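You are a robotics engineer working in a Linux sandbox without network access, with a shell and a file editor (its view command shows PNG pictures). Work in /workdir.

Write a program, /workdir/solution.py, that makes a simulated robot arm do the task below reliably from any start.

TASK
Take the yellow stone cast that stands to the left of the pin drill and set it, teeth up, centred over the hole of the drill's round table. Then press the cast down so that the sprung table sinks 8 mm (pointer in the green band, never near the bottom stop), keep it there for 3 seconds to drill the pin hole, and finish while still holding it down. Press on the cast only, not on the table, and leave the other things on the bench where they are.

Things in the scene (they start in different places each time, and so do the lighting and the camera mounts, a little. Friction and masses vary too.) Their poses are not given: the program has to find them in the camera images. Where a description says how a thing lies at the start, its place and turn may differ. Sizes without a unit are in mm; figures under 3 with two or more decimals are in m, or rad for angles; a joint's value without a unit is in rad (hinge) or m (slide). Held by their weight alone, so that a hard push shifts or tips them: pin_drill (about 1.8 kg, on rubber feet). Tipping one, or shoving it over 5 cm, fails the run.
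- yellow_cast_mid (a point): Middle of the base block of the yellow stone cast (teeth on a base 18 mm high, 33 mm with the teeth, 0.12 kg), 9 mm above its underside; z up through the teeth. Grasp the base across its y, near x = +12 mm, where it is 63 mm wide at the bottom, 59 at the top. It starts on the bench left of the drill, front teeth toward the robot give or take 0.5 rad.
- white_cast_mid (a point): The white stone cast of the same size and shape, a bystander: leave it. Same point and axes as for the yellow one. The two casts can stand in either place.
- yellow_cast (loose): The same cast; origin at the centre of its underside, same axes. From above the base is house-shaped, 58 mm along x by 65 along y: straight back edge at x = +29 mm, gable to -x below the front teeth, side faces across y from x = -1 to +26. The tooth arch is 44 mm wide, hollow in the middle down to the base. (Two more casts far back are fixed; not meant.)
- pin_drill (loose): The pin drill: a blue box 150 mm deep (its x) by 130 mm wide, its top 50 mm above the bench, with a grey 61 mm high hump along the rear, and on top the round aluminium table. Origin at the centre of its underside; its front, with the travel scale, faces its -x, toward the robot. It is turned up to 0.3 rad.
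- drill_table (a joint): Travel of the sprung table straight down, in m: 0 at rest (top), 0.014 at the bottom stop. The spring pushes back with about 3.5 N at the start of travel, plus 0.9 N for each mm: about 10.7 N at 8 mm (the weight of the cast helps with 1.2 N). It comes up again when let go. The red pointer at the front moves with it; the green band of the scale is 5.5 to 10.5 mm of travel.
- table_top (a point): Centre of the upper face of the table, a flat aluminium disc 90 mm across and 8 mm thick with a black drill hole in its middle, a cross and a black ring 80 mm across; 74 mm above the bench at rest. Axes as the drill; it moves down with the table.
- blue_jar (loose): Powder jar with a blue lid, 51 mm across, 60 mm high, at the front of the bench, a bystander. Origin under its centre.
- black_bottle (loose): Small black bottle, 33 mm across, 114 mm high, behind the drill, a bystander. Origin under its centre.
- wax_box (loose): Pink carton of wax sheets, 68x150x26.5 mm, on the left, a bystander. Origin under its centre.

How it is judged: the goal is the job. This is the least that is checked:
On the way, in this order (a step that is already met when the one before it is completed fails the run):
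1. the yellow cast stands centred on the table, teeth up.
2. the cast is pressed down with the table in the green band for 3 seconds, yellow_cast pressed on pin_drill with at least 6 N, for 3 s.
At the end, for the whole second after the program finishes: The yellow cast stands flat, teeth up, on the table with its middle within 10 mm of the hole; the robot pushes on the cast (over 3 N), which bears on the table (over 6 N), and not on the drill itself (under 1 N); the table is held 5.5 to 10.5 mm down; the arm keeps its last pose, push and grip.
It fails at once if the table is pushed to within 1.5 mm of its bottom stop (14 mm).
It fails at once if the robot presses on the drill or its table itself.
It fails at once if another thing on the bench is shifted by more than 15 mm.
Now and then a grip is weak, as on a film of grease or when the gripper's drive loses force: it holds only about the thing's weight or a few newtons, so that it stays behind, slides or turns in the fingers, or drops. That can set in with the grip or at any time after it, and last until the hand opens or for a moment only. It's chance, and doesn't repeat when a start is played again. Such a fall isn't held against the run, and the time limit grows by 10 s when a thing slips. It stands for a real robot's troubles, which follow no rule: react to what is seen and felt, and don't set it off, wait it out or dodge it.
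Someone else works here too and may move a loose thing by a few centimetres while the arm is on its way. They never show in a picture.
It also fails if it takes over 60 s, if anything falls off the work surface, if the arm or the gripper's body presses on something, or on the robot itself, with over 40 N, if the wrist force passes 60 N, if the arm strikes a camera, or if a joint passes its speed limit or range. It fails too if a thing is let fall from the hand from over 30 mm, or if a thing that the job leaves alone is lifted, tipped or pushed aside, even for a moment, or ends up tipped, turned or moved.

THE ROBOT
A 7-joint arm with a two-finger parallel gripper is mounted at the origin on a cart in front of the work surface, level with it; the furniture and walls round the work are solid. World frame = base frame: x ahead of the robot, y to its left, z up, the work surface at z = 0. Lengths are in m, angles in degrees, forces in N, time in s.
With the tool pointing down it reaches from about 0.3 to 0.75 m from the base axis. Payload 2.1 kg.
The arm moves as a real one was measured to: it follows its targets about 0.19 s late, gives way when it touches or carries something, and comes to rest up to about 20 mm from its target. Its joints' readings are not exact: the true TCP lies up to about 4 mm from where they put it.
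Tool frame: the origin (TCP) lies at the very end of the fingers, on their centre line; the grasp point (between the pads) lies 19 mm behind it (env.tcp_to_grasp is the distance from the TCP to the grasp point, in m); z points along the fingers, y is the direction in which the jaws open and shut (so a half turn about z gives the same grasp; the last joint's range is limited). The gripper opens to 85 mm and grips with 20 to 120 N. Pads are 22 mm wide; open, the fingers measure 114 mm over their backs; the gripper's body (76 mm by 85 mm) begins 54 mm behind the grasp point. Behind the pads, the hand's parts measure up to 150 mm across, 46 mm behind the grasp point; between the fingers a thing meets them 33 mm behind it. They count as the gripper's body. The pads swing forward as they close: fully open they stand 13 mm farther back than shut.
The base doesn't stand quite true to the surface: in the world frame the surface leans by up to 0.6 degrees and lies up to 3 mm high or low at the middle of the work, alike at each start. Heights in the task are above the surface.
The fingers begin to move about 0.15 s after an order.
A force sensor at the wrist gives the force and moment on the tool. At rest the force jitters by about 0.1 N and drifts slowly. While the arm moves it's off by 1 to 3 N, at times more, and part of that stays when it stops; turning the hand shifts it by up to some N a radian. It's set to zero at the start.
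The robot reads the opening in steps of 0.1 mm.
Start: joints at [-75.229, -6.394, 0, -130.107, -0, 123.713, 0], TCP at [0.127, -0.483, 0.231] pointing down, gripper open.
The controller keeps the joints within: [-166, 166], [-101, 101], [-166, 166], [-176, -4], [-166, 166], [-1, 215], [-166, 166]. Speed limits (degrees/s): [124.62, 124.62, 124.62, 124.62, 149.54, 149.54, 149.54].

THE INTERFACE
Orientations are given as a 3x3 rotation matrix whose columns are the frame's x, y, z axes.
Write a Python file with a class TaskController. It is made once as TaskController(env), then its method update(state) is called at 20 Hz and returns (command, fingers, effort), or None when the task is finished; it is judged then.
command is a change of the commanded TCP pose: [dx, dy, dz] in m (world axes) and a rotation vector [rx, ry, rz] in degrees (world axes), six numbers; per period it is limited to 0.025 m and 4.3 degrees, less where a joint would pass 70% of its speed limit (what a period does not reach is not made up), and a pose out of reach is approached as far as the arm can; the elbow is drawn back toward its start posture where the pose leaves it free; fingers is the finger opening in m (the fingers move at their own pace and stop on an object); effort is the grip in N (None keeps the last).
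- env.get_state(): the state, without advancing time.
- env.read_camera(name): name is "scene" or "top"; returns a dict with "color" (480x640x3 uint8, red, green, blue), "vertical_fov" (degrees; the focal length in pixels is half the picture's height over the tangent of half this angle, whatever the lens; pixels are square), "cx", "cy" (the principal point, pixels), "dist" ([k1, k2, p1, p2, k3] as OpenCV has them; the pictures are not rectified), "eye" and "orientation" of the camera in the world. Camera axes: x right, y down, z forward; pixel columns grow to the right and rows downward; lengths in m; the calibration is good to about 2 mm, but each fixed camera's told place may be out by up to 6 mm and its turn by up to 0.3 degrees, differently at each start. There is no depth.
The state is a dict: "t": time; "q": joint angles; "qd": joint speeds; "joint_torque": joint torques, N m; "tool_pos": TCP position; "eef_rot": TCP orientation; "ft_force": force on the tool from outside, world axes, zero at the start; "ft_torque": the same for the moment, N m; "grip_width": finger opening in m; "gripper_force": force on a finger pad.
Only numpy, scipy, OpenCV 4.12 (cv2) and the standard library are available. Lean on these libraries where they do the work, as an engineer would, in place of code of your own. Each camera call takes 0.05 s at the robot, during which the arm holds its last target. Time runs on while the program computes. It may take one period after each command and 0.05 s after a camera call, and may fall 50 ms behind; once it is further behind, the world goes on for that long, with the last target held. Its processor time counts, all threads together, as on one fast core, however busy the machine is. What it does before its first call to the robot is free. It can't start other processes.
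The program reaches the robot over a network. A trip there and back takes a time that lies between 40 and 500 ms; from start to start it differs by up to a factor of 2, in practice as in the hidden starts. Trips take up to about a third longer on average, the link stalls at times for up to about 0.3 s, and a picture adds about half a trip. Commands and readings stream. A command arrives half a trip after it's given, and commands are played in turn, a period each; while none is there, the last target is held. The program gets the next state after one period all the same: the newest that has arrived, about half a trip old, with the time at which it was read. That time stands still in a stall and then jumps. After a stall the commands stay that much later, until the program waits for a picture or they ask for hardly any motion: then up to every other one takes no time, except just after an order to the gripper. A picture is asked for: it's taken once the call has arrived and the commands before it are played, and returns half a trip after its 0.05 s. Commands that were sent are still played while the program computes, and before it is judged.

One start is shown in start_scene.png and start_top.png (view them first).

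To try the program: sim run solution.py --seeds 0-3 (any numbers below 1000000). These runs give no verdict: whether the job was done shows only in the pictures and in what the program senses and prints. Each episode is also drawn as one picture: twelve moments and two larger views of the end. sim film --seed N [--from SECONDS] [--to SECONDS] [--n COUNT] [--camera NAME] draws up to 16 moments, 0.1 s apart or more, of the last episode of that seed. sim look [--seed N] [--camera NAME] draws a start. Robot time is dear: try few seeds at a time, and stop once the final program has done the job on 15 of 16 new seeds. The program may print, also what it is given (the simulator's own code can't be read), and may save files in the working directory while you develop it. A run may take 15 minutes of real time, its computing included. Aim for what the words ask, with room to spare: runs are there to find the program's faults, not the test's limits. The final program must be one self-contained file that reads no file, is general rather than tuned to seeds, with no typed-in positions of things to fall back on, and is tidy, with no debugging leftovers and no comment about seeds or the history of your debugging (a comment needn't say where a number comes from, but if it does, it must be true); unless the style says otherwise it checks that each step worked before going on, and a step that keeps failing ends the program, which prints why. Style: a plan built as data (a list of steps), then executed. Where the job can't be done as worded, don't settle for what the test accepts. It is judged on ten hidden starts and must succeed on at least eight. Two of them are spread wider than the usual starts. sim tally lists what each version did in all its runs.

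View /workdir/start_scene.png

View /workdir/start_top.png

```bash
cd /workdir; ls -la; sim --help; sim run --help; sim look --help; sim film --help; nproc; python3 -V
```

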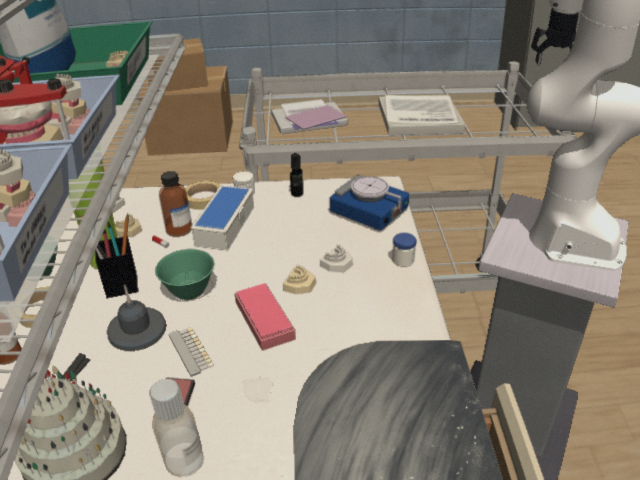

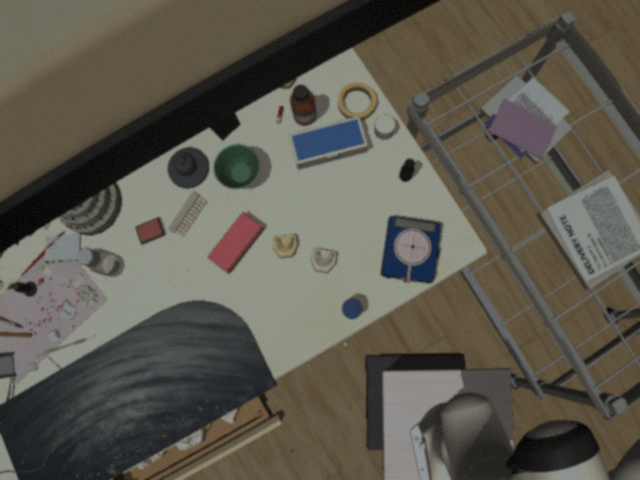

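```text
total 948
drwxr-xr-x  3 agent agent   4096 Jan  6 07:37 .
drwxr-xr-x 23 root  root    4096 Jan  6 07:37 ..
drwxr-xr-x  2 agent agent   4096 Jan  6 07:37 pics
-rw-r--r--  1 agent agent 477780 Jan  1  1970 start_scene.png
-rw-r--r--  1 agent agent 476943 Jan  1  1970 start_top.png
usage: sim [-h] {run,look,film,tally} ...

positional arguments:
  {run,look,film,tally}

options:
  -h, --help            show this help message and exit
usage: sim run [-h] [--seeds SEEDS] [--film] program

positional arguments:
  program

options:
  -h, --help     show this help message and exit
  --seeds SEEDS
  --film
usage: sim look [-h] [--seed SEED] [--camera CAMERA]

options:
  -h, --help       show this help message and exit
  --seed SEED
  --camera CAMERA
usage: sim film [-h] [--seed SEED] [--from START] [--to STOP] [--n N]
                [--camera CAMERA]

options:
  -h, --help       show this help message and exit
  --seed SEED
  --from START
  --to STOP
  --n N
  --camera CAMERA
4
Python 3.13.15
```

```bash
cd /workdir; mkdir -p data; cat > cap.py <<'E'
import numpy as np, pickle, time, os
class TaskController:
    def __init__(s, env):
        s.env=env; s.n=0
    def update(s, st):
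        out={'st':st}
        for k in ('top','scene'):
            out[k]=[]
            for i in range(2):
                c=s.env.read_camera(k); out[k].append(c)
                print(k,s.env.get_state()['t'])
            print({a:b for a,b in c.items() if a!='color'})
        print(st, s.env.tcp_to_grasp, [a for a in dir(s.env) if a[0]!='_'])
        n=len(os.listdir('/workdir/data'))
        pickle.dump(out,open('/workdir/data/cap%d.pkl'%n,'wb'))
        return None
E
sim run cap.py --seeds 0-1; ls data pics; sim look --seed 2 --camera top; sim tally
```

```text
seed 0: ran (1.93 s)
  peaks (forces smoothed over 0.04 s; joint_speed as a share of its limit): {'wrist_N': 0.07, 'joint_speed': 0.0}
  printed:
    top 0.1083
    top 0.25
    {'vertical_fov': 47.17306567252656, 'cx': 313.1837355026831, 'cy': 233.27737223291717, 'dist': array([-0.14175334,  0.        ,  0.        ,  0.        ,  0.        ]), 'eye': array([0.2570169 , 0.27769183, 1.36964222]), 'orientation': array([[ 0.00244403, -0.98602524,  0.16657809],
           [-0.99936817,  0.00349824,  0.03536978],
           [-0.03545822, -0.16655929, -0.98539369]])}
    scene 0.45
    scene 0.6083
    {'vertical_fov': 42.817226197467086, 'cx': 319.1809094596413, 'cy': 231.92972050546896, 'dist': array([-0.17042047,  0.        ,  0.        ,  0.        ,  0.        ]), 'eye': array([-0.04914608,  1.24550353,  0.7875803 ]), 'orientation': array([[-0.89439371, -0.23543713,  0.38030153],
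           [-0.44689856,  0.50551669, -0.73806135],
           [-0.01848173, -0.83007363, -0.55734746]])}
    {'t': 0.0, 'q': array([-7.52294638e+01, -5.95801615e+00,  1.73877499e-04, -1.30085444e+02,
           -5.02583787e-06,  1.23718233e+02,  1.76212187e-04]), 'qd': array([-0.13102553, -0.07235143, -0.09374414, -0.03439403,  0.06057245,
            0.17280002,  0.01626423]), 'joint_torque': array([ 6.24704997e-02, -2.71918512e+01, -4.19181214e-03,  2.31214647e+01,
            5.82374375e-01,  2.66254561e+00,  1.39630579e-02]), 'tool_pos': array([ 0.12732433, -0.48290291,  0.22769045]), 'eef_rot': array([[ 2.54942032e-01, -9.66954623e-01, -1.82117265e-03],
           [-9.66929964e-01, -2.54948537e-01,  6.90563583e-03],
           [-7.14174179e-03,  4.09580614e-07, -9.99974497e-01]]), 'ft_force': array([0., 0., 0.]), 'ft_torque': array([-0.00338372, -0.00218871, -0.00508965]), 'gripper_force': 0.0, 'grip_width': 0.085351} 0.0187 ['PlanningError', 'get_state', 'read_camera', 'tcp_to_grasp']
seed 1: ran (1.96 s)
  peaks (forces smoothed over 0.04 s; joint_speed as a share of its limit): {'wrist_N': 0.07, 'joint_speed': 0.0}
  printed:
    top 0.1167
    top 0.2833
    {'vertical_fov': 47.17306567252656, 'cx': 313.1837355026831, 'cy': 233.27737223291717, 'dist': array([-0.14175334,  0.        ,  0.        ,  0.        ,  0.        ]), 'eye': array([0.2567766 , 0.26700827, 1.36514259]), 'orientation': array([[-0.01928542, -0.9896467 ,  0.14222332],
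           [-0.99924664,  0.02387011,  0.03060033],
           [-0.0336784 , -0.14152604, -0.98936148]])}
    scene 0.4583
    scene 0.6167
    {'vertical_fov': 42.817226197467086, 'cx': 319.1809094596413, 'cy': 231.92972050546896, 'dist': array([-0.17042047,  0.        ,  0.        ,  0.        ,  0.        ]), 'eye': array([-0.03296521,  1.26388422,  0.79021868]), 'orientation': array([[-0.87510191, -0.26987106,  0.4017042 ],
           [-0.48393494,  0.49126496, -0.72420005],
           [-0.00190257, -0.82814754, -0.56050694]])}
    {'t': 0.0, 'q': array([-7.52293495e+01, -5.95791143e+00,  1.45122218e-05, -1.30085558e+02,
            2.72551689e-05,  1.23718535e+02, -4.96587626e-05]), 'qd': array([-0.1128678 , -0.0262373 ,  0.14315865,  0.07302618,  0.07615916,
            0.07854725,  0.05183852]), 'joint_torque': array([ 6.50787072e-02, -2.71724436e+01,  5.13810026e-03,  2.31445672e+01,
            5.99662366e-01,  2.66999946e+00,  1.36591880e-02]), 'tool_pos': array([ 0.1273242, -0.4829034,  0.2276891]), 'eef_rot': array([[ 2.54944800e-01, -9.66953896e-01, -1.82006219e-03],
           [-9.66929245e-01, -2.54951296e-01,  6.90441632e-03],
           [-7.14027947e-03, -3.73671300e-07, -9.99974508e-01]]), 'ft_force': array([0., 0., 0.]), 'ft_torque': array([ 0.00502252, -0.01149129,  0.00339981]), 'gripper_force': 0.0, 'grip_width': 0.085351} 0.0187 ['PlanningError', 'get_state', 'read_camera', 'tcp_to_grasp']
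2 run
data:
cap0.pkl
cap1.pkl

pics:
picture: /workdir/pics/look_1.png
version 1, cap.py: 2 runs, on seeds 0-1; peak wrist force 0 N, highest fall 0 mm, largest shift of a thing to be left alone 0 mm
The program as it stands hasn't run.
```

```bash
cd /workdir; for s in 3 4 5 6 7 8; do sim look --seed $s --camera top;  sim look --seed $s --camera scene; done; sim look --seed 3;  python3 -c "
import cv2,glob
for f in sorted(glob.glob('pics/*')): print(f,cv2.imread(f).shape)"
cat > v.py <<'E'
import pickle,cv2,numpy as np
def proj(c,P):
    f=240/np.tan(np.radians(c['vertical_fov']/2))
    p=(P-c['eye'])@c['orientation']; xy=p[...,:2]/p[...,2:]
    r2=(xy**2).sum(-1,keepdims=True)
    return xy*(1+c['dist'][0]*r2)*f+[c['cx'],c['cy']]
rows=[]
for n in (0,1):
    d=pickle.load(open(f'data/cap{n}.pkl','rb'))
    a=d['top'][0]['color'][180:340,240:470]; b=d['scene'][0]['color'][150:310,230:460]
    rows.append(np.hstack([cv2.resize(x,None,fx=4,fy=4,interpolation=cv2.INTER_CUBIC) for x in (a,b)]))
    print(np.std(d['top'][0]['color'].astype(float)-d['top'][1]['color'])/1.41)
cv2.imwrite('z.png',np.vstack(rows)[...,::-1])
E
python3 v.py
```

View /workdir/z.png

```text
picture: /workdir/pics/look_2.png
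picture: /workdir/pics/look_3.png
picture: /workdir/pics/look_4.png
picture: /workdir/pics/look_5.png
picture: /workdir/pics/look_6.png
picture: /workdir/pics/look_7.png
picture: /workdir/pics/look_8.png
picture: /workdir/pics/look_9.png
picture: /workdir/pics/look_10.png
picture: /workdir/pics/look_11.png
picture: /workdir/pics/look_12.png
picture: /workdir/pics/look_13.png
picture: /workdir/pics/look_14.png
pics/look_1.png (480, 640, 3)
pics/look_10.png (480, 640, 3)
pics/look_11.png (480, 640, 3)
pics/look_12.png (480, 640, 3)
pics/look_13.png (480, 640, 3)
pics/look_14.png (480, 640, 3)
pics/look_2.png (480, 640, 3)
pics/look_3.png (480, 640, 3)
pics/look_4.png (480, 640, 3)
pics/look_5.png (480, 640, 3)
pics/look_6.png (480, 640, 3)
pics/look_7.png (480, 640, 3)
pics/look_8.png (480, 640, 3)
pics/look_9.png (480, 640, 3)
2.0829638999253364
2.0565063000125647
```

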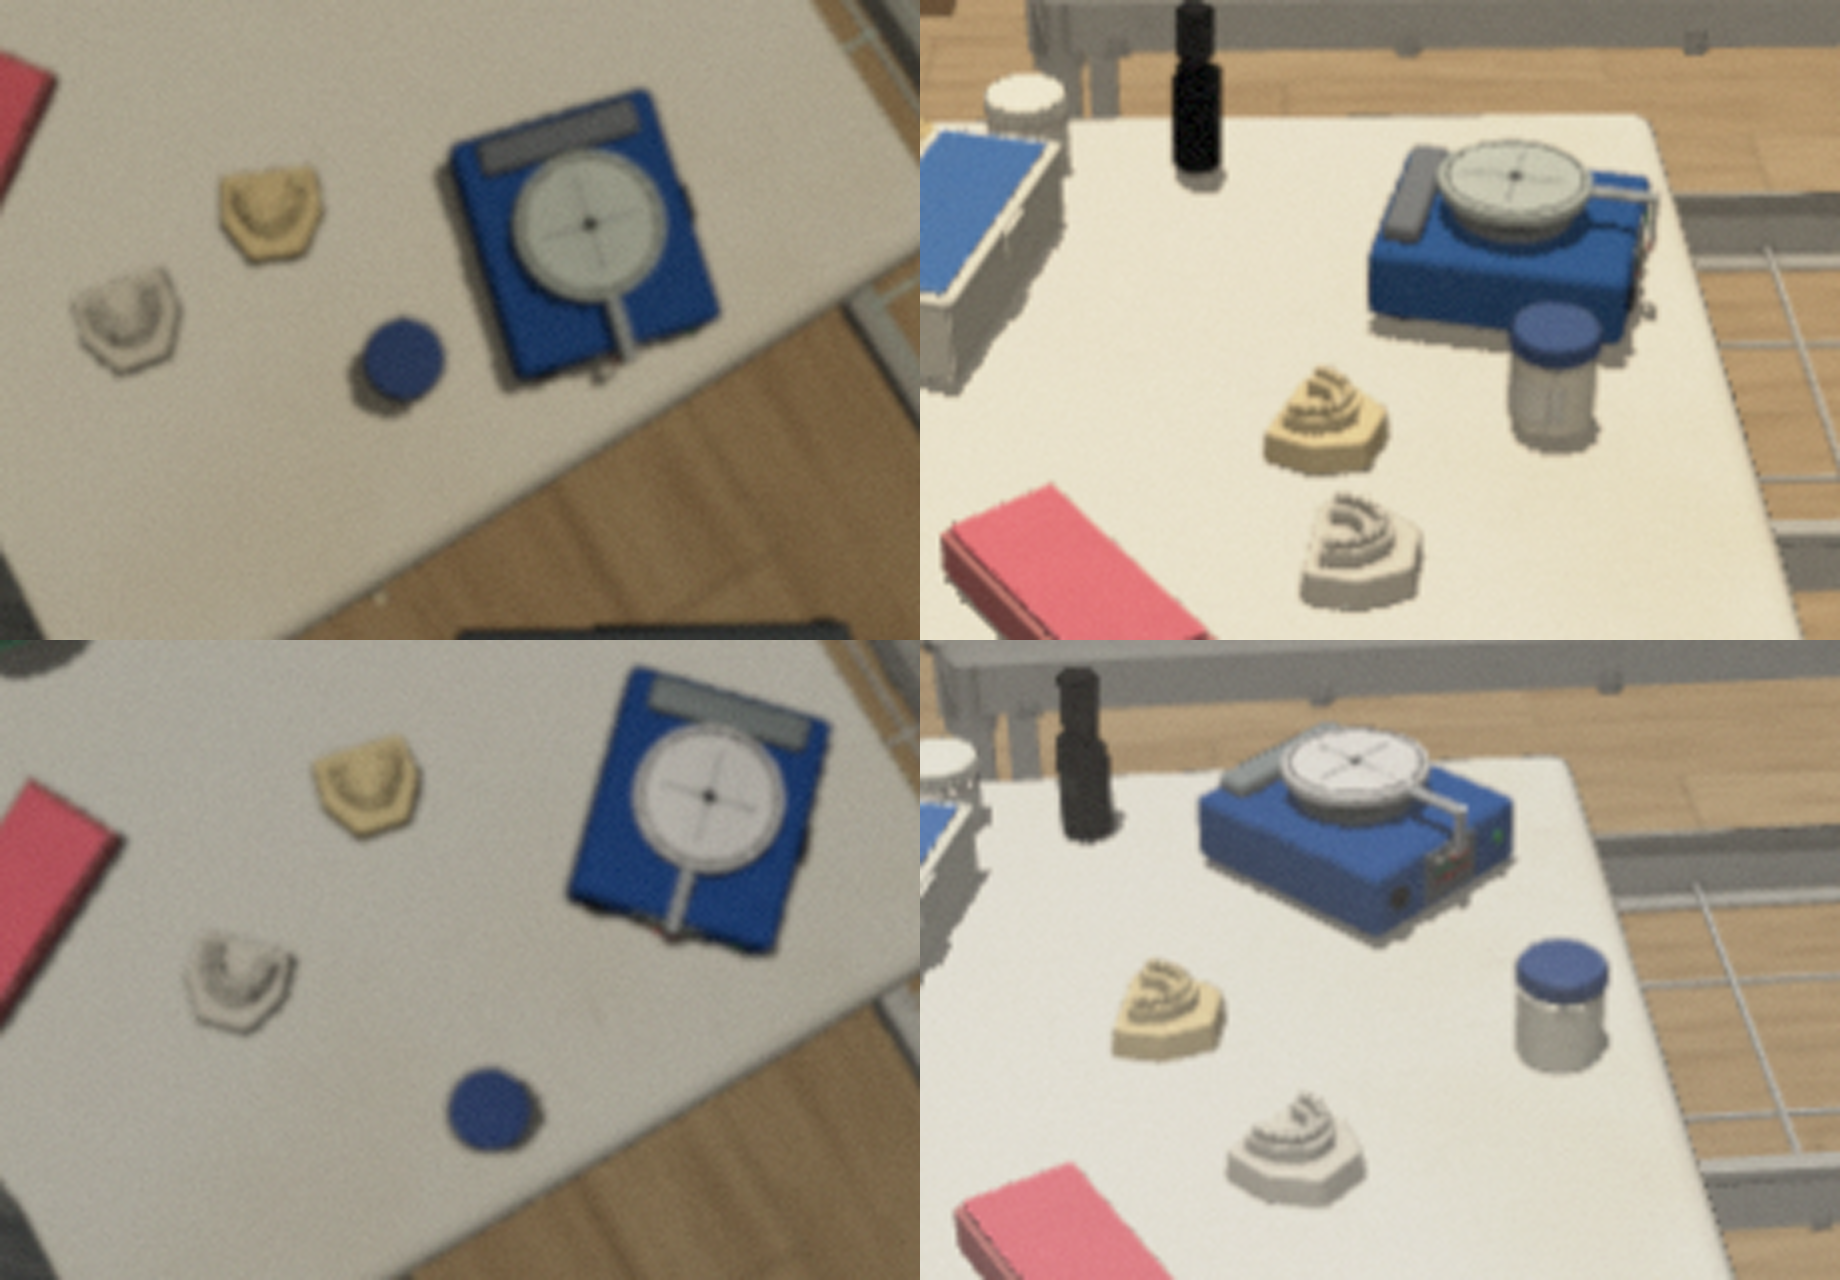

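```bash
cd /workdir; for s in 9 10 11 12 13 14 15 16 17 18; do sim look --seed $s --camera top;  sim look --seed $s --camera scene; done >/dev/null; python3 -c "
import cv2,numpy as np
T=[1]+list(range(2,14,2))+list(range(15,35,2))
S=list(range(3,14,2))+list(range(16,36,2))
t=[cv2.resize(cv2.imread(f'pics/look_{i}.png')[130:370,200:520],None,fx=1.5,fy=1.5) for i in T[1:]]
s=[cv2.resize(cv2.imread(f'pics/look_{i}.png')[120:360,190:510],None,fx=1.5,fy=1.5) for i in S]
cv2.imwrite('z.png',np.vstack([np.hstack(t[i:i+4]) for i in range(0,16,4)]))
cv2.imwrite('z2.png',np.vstack([np.hstack(s[i:i+4]) for i in range(0,16,4)]))
"
```

View /workdir/z.png

View /workdir/z2.png

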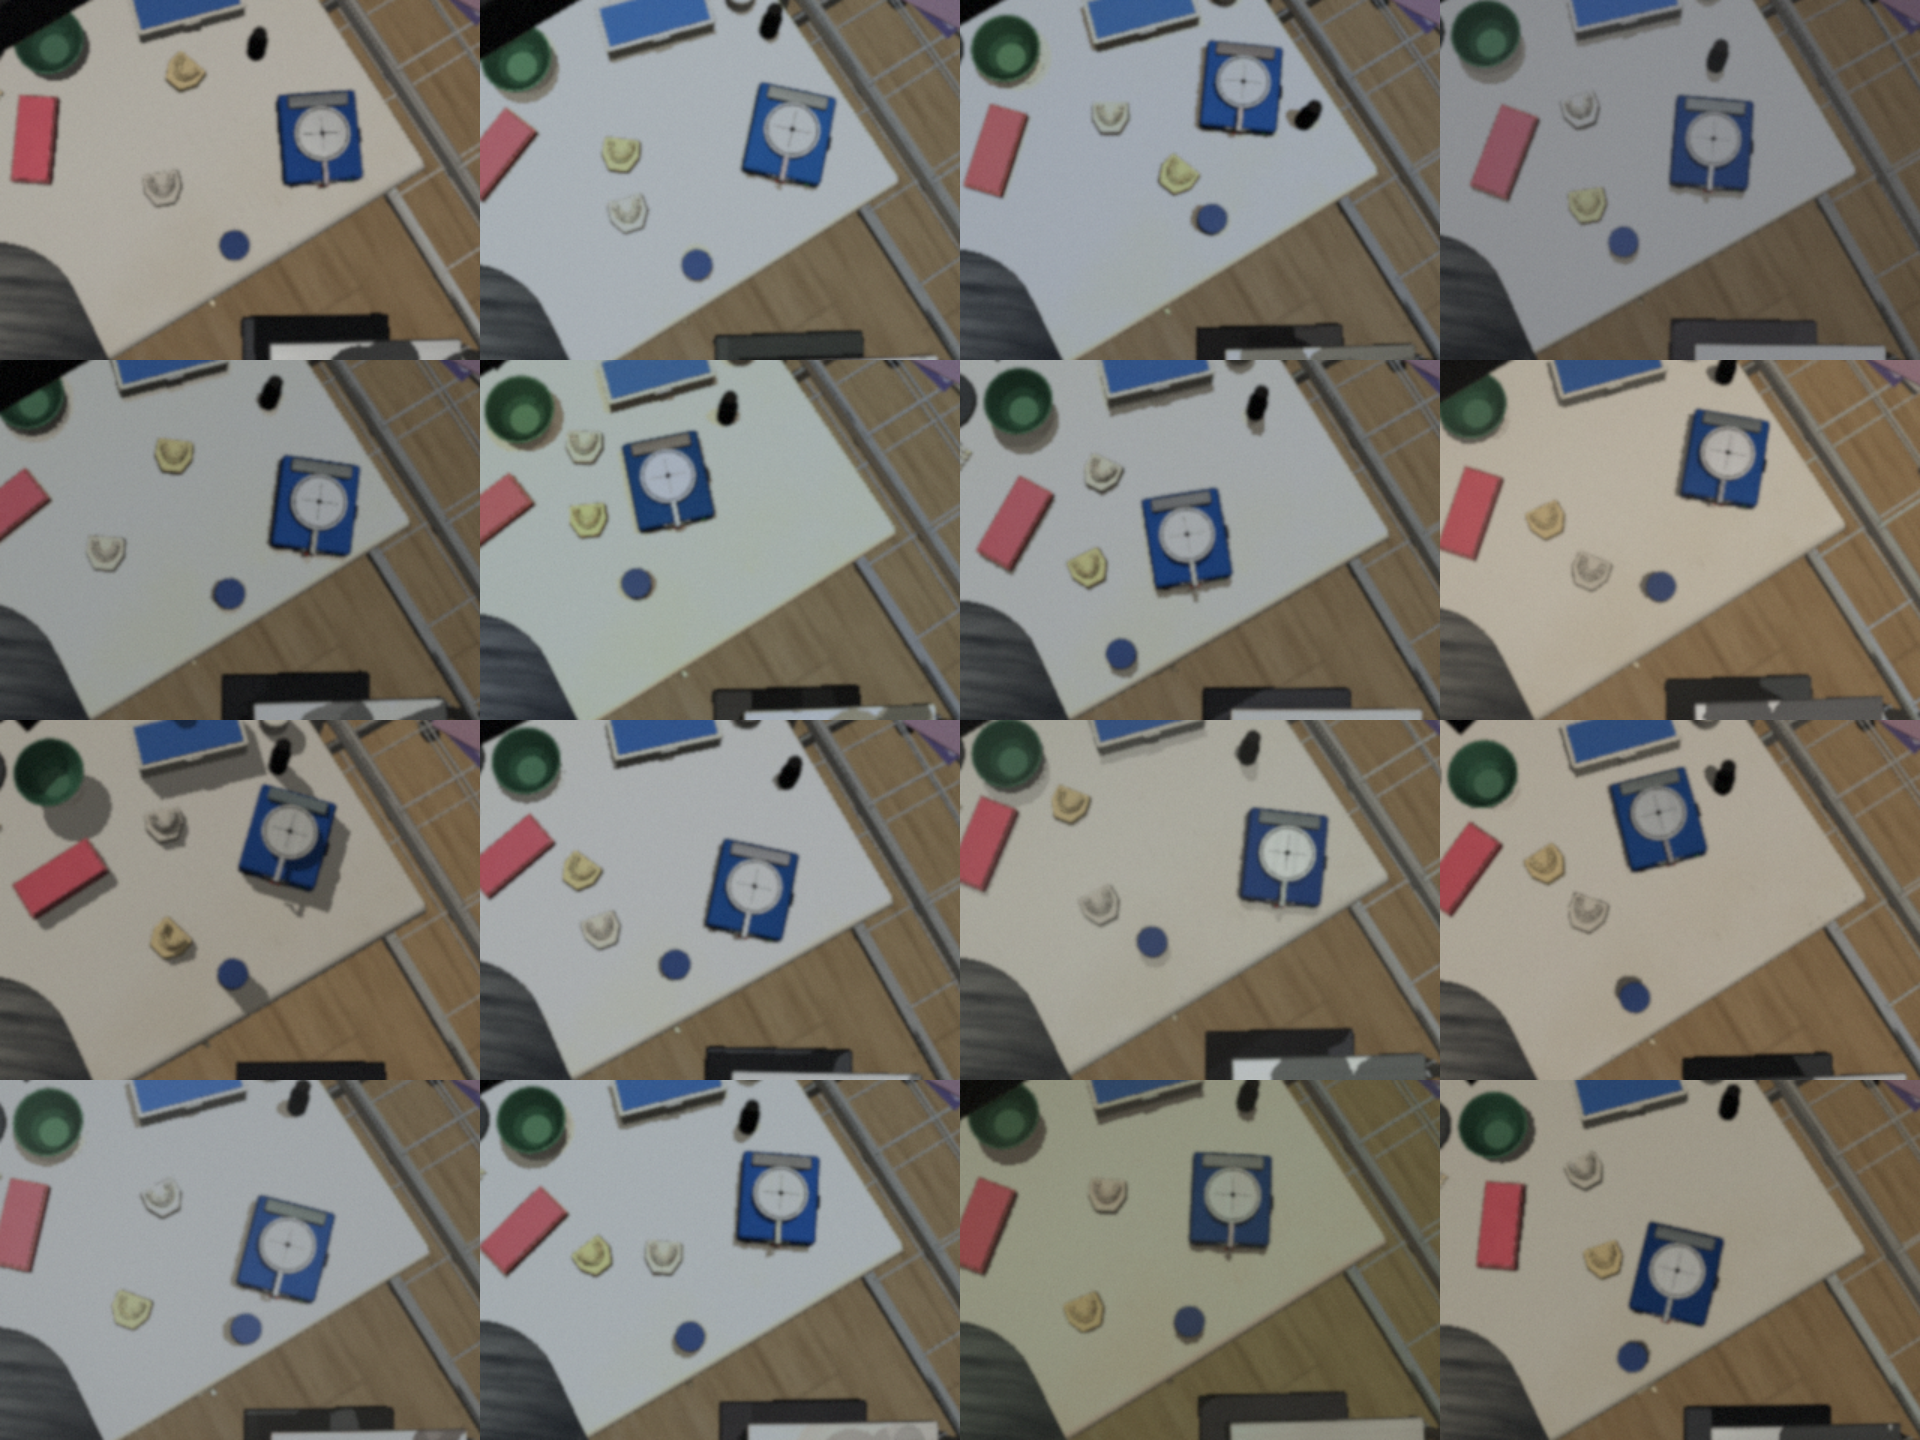

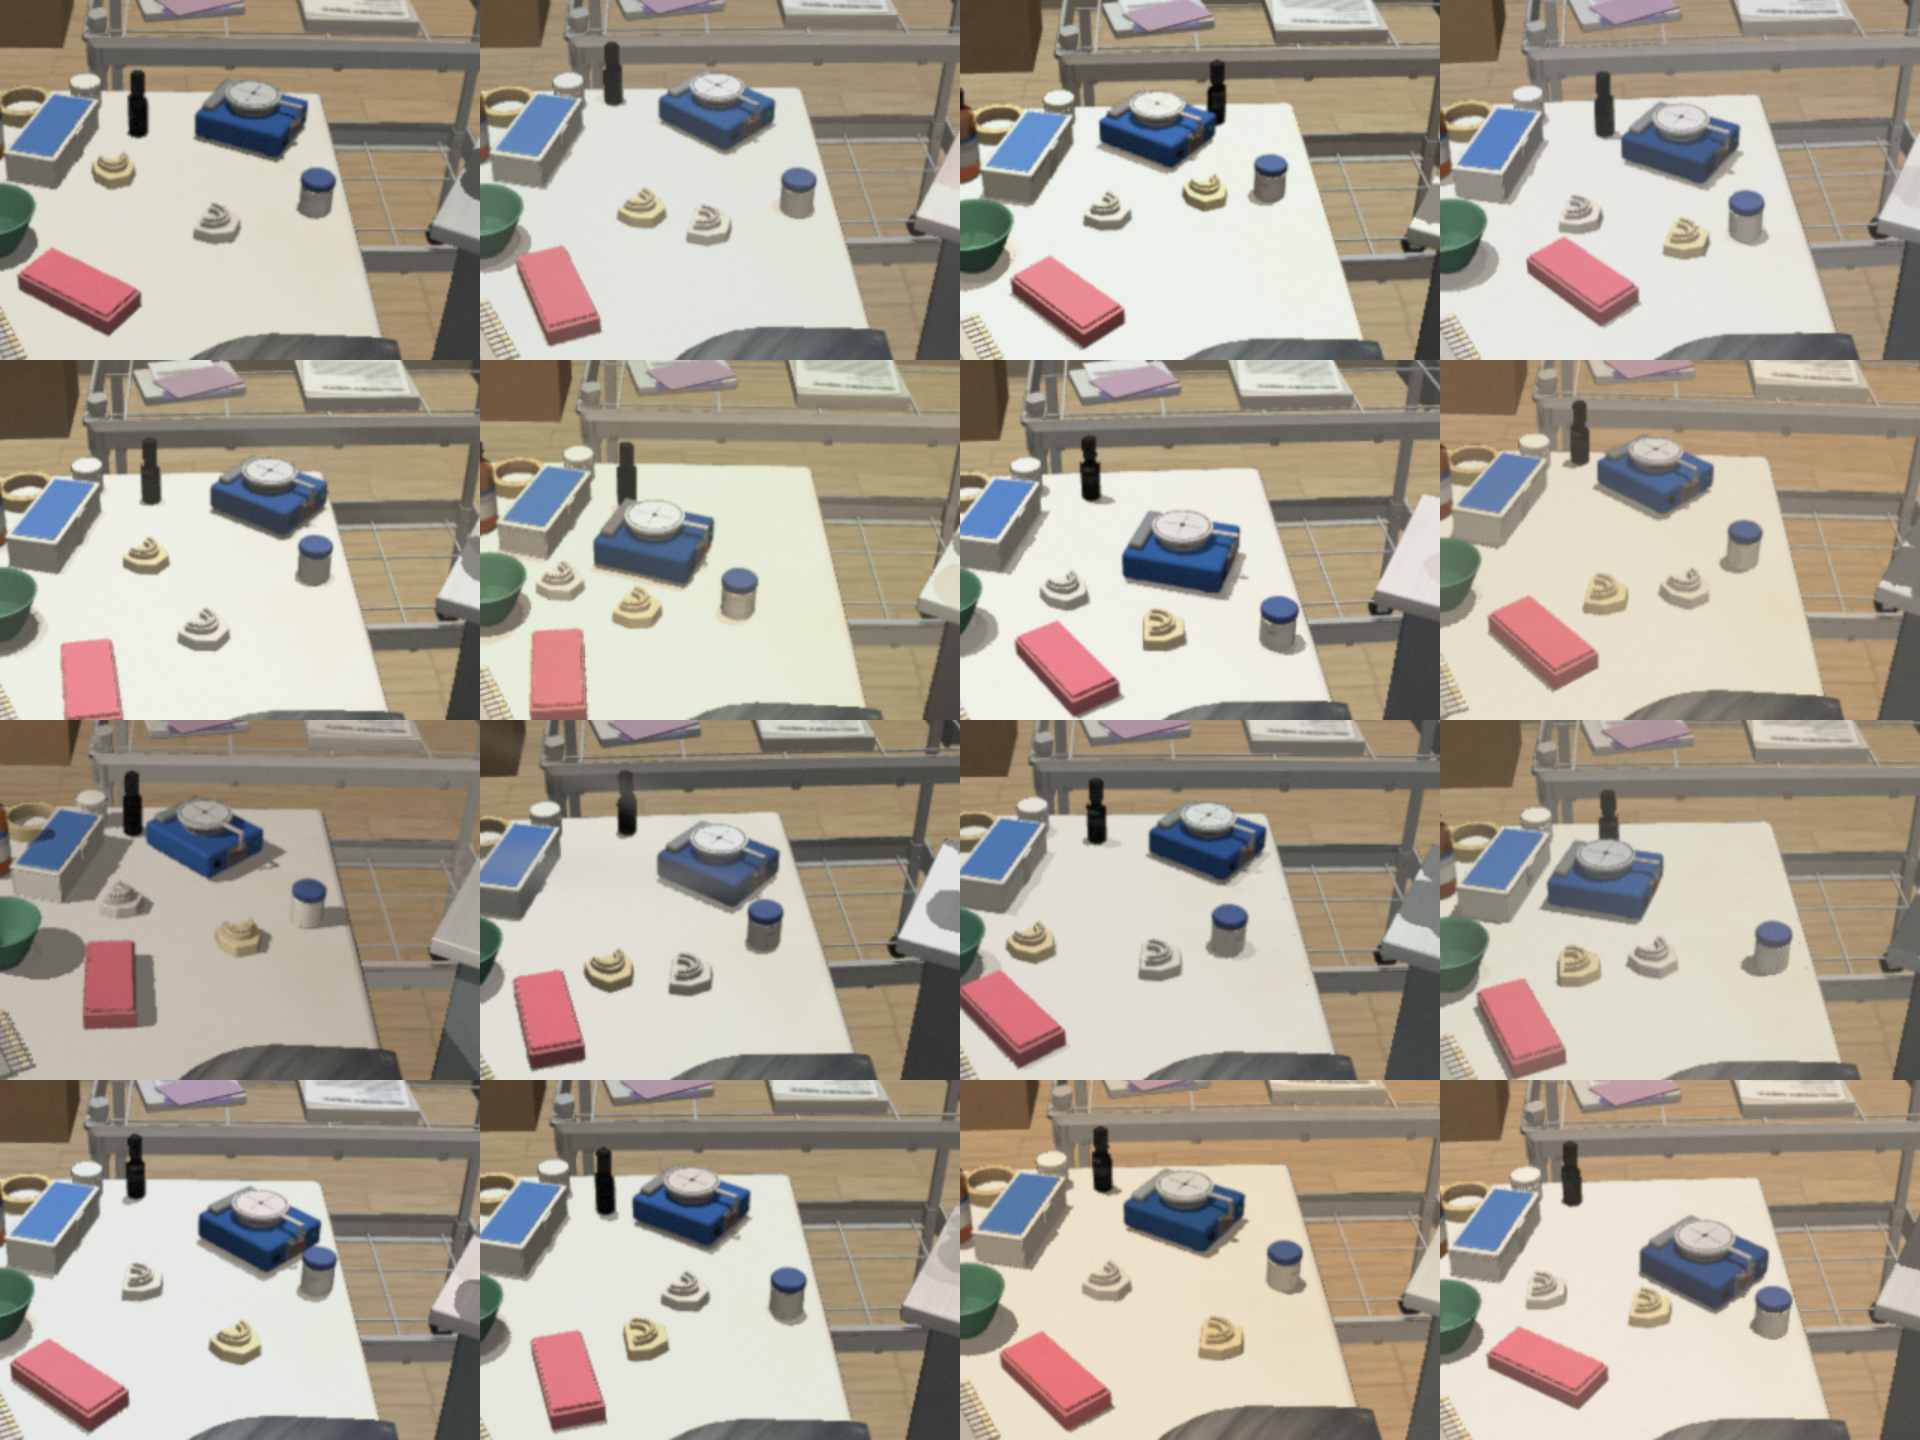

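```bash
cd /workdir; sim film --seed 1 --n 2; cat > shape.py <<'E'
import pickle,cv2,numpy as np
from v import proj
d=pickle.load(open('data/cap0.pkl','rb')); c=d['top'][0]
T=[1]+list(range(2,14,2))+list(range(15,35,2))
def rect(img,x0,y0,yaw,z,h=.05,res=.0005):
    g=np.arange(-h,h,res)+res/2; X,Y=np.meshgrid(-g,-g,indexing='ij')
    P=np.stack([x0+X*np.cos(yaw)-Y*np.sin(yaw),y0+X*np.sin(yaw)+Y*np.cos(yaw),X*0+z],-1)
    uv=proj(c,P).astype(np.float32); return cv2.remap(img,uv[...,0],uv[...,1],cv2.INTER_CUBIC)
def yel(im):
    im=im.astype(np.float32)+5; y=np.log((im[...,0]+im[...,1])/2/im[...,2]); return y-np.median(y)
from scipy.optimize import minimize
ims=[cv2.imread(f'pics/look_{i}.png')[...,::-1].copy() for i in T]
poses=[]
for im in ims:
    r=rect(im,.55,.2,0,.018,.16,.002); y=cv2.blur(yel(r),(21,21))
    rr=cv2.blur(r.astype(np.float32),(21,21)); y[rr[...,0]>rr[...,1]*1.25]=0;y[rr[...,0]<rr[...,1]*.93]=0
    i,j=np.unravel_index(y.argmax(),y.shape); poses.append([.55+.16-i*.002,.2+.16-j*.002,0])
poly=np.array([[29,-28],[29,28],[26,30],[-1,32],[-22,18],[-29,0],[-22,-18],[-1,-32],[26,-30]])
t=np.zeros((200,200),np.float32); cv2.fillPoly(t,[(100-poly[:,::-1]*2).astype(np.int32)],1); t=cv2.GaussianBlur(t,(0,0),4)
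for it in range(2):
  acc=[];ac2=[]
  for im,p in zip(ims,poses):
    f=lambda q:-np.corrcoef(np.clip(yel(rect(im,q[0]/1e3,q[1]/1e3,q[2]/30,.018)),0,.3).ravel(),t.ravel())[0,1]
    b=min((minimize(f,q0,method='Nelder-Mead',options=dict(initial_simplex=np.vstack([q0,q0+3*np.eye(3)]),xatol=.1,fatol=1e-4)) for q0 in [np.array([p[0]*1e3,p[1]*1e3,a]) for a in (-10,10)]),key=lambda r:r.fun)
    p[:]=b.x/[1e3,1e3,30]; r=rect(im,*p,.018)
    if it: print(np.round(p,3),b.fun)
    if b.fun<-.85: acc.append(np.clip(yel(r),0,.3)/.3); ac2.append(r/np.median(r,(0,1)))
  t=np.mean(acc,0); t=(t+t[:,::-1])/2
a=np.mean(ac2,0)*170
o=np.hstack([cv2.resize(a,None,fx=4,fy=4),cv2.resize(np.dstack([t]*3)*255,None,fx=4,fy=4)]).clip(0,255).astype(np.uint8)
for k in range(0,800,80):
    for off in (0,800): cv2.line(o,(k+off,0),(k+off,800),(255,0,0),1)
    cv2.line(o,(0,k),(1600,k),(255,0,0),1)
cv2.imwrite('z.png',o[...,::-1])
E
python3 shape.py
```

View /workdir/z.png

```text
picture: /workdir/pics/part_0_1.png
2.0829638999253364
2.0565063000125647
[ 0.701  0.052 -0.975] -0.40416808276697247
[ 0.588  0.285 -0.746] -0.9967879441215453
[ 0.451  0.358 -0.145] -0.9973003908188226
[ 0.413  0.234 -0.706] -0.9974653176572051
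[ 0.692  0.044 -1.08 ] -0.4031586778378083
[ 0.549  0.302 -0.16 ] -0.9959885897424055
[ 0.694  0.06  -1.039] -0.4547091014949503
[ 0.518  0.356 -0.476] -0.9784974183571032
[ 0.656  0.053 -1.016] -0.4803207713393642
[0.683 0.047 0.544] -0.3605308009826454
[ 0.706  0.064 -1.104] -0.368204443379946
[0.398 0.356 0.479] -0.8725556195532534
[ 0.702  0.06  -1.   ] -0.39670066226263795
[0.508 0.318 0.471] -0.8144714098320378
[ 0.411  0.288 -0.095] -0.972173998770567
[ 0.516  0.346 -0.121] -0.9537329114233887
[0.408 0.319 0.322] -0.9944677219513417
```

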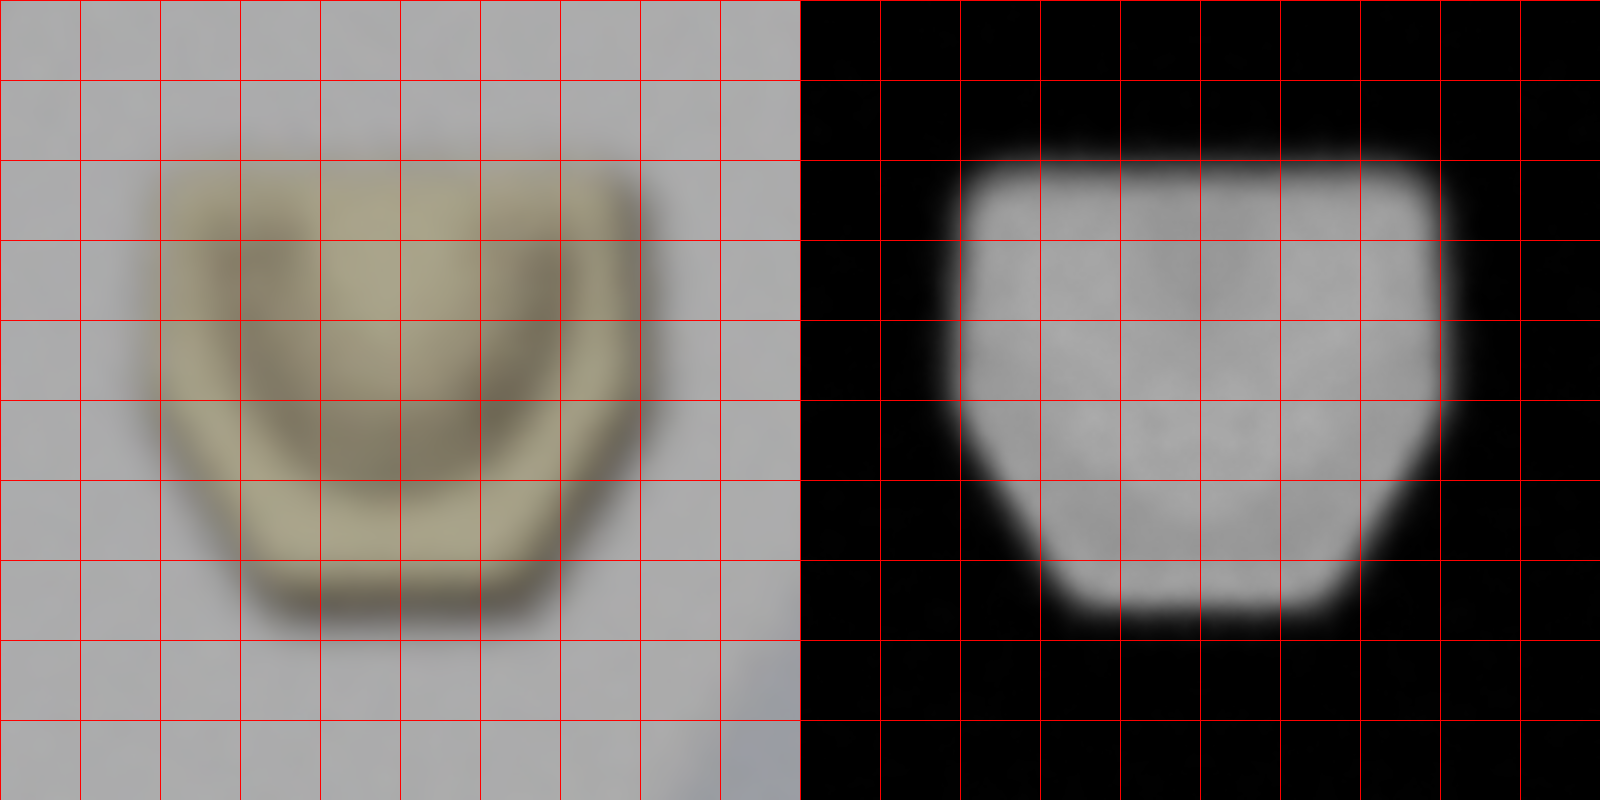

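View /workdir/pics/part_0_1.png

```bash
cd /workdir; sim look --seed 1 --camera x; sim film --seed 1 --n 1 --camera x; ls pics
```

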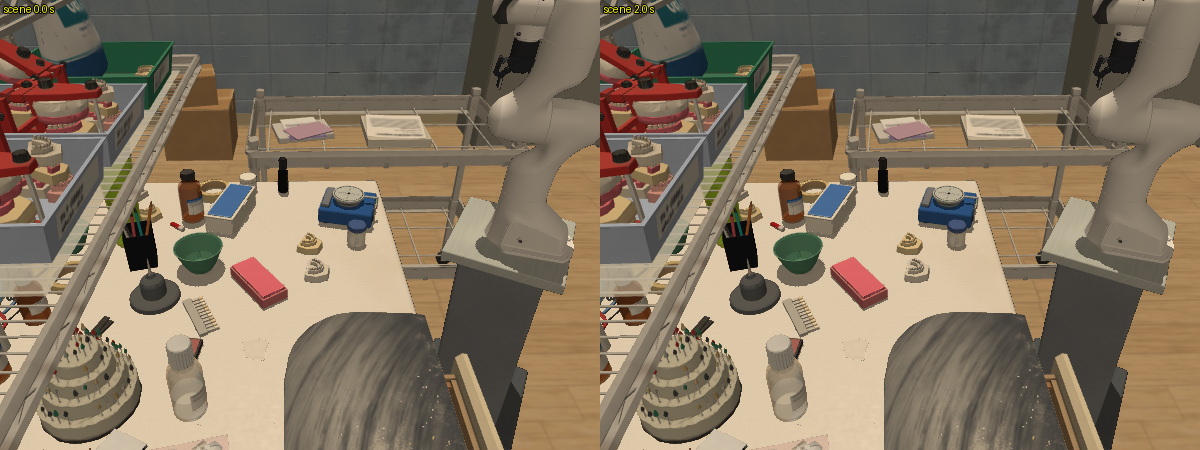

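```text
look_1.png
look_10.png
look_11.png
look_12.png
look_13.png
look_14.png
look_15.png
look_16.png
look_17.png
look_18.png
look_19.png
look_2.png
look_20.png
look_21.png
look_22.png
look_23.png
look_24.png
look_25.png
look_26.png
look_27.png
look_28.png
look_29.png
look_3.png
look_30.png
look_31.png
look_32.png
look_33.png
look_34.png
look_4.png
look_5.png
look_6.png
look_7.png
look_8.png
look_9.png
part_0_1.png
refused: cameras: scene, top
refused: cameras: scene, top
```

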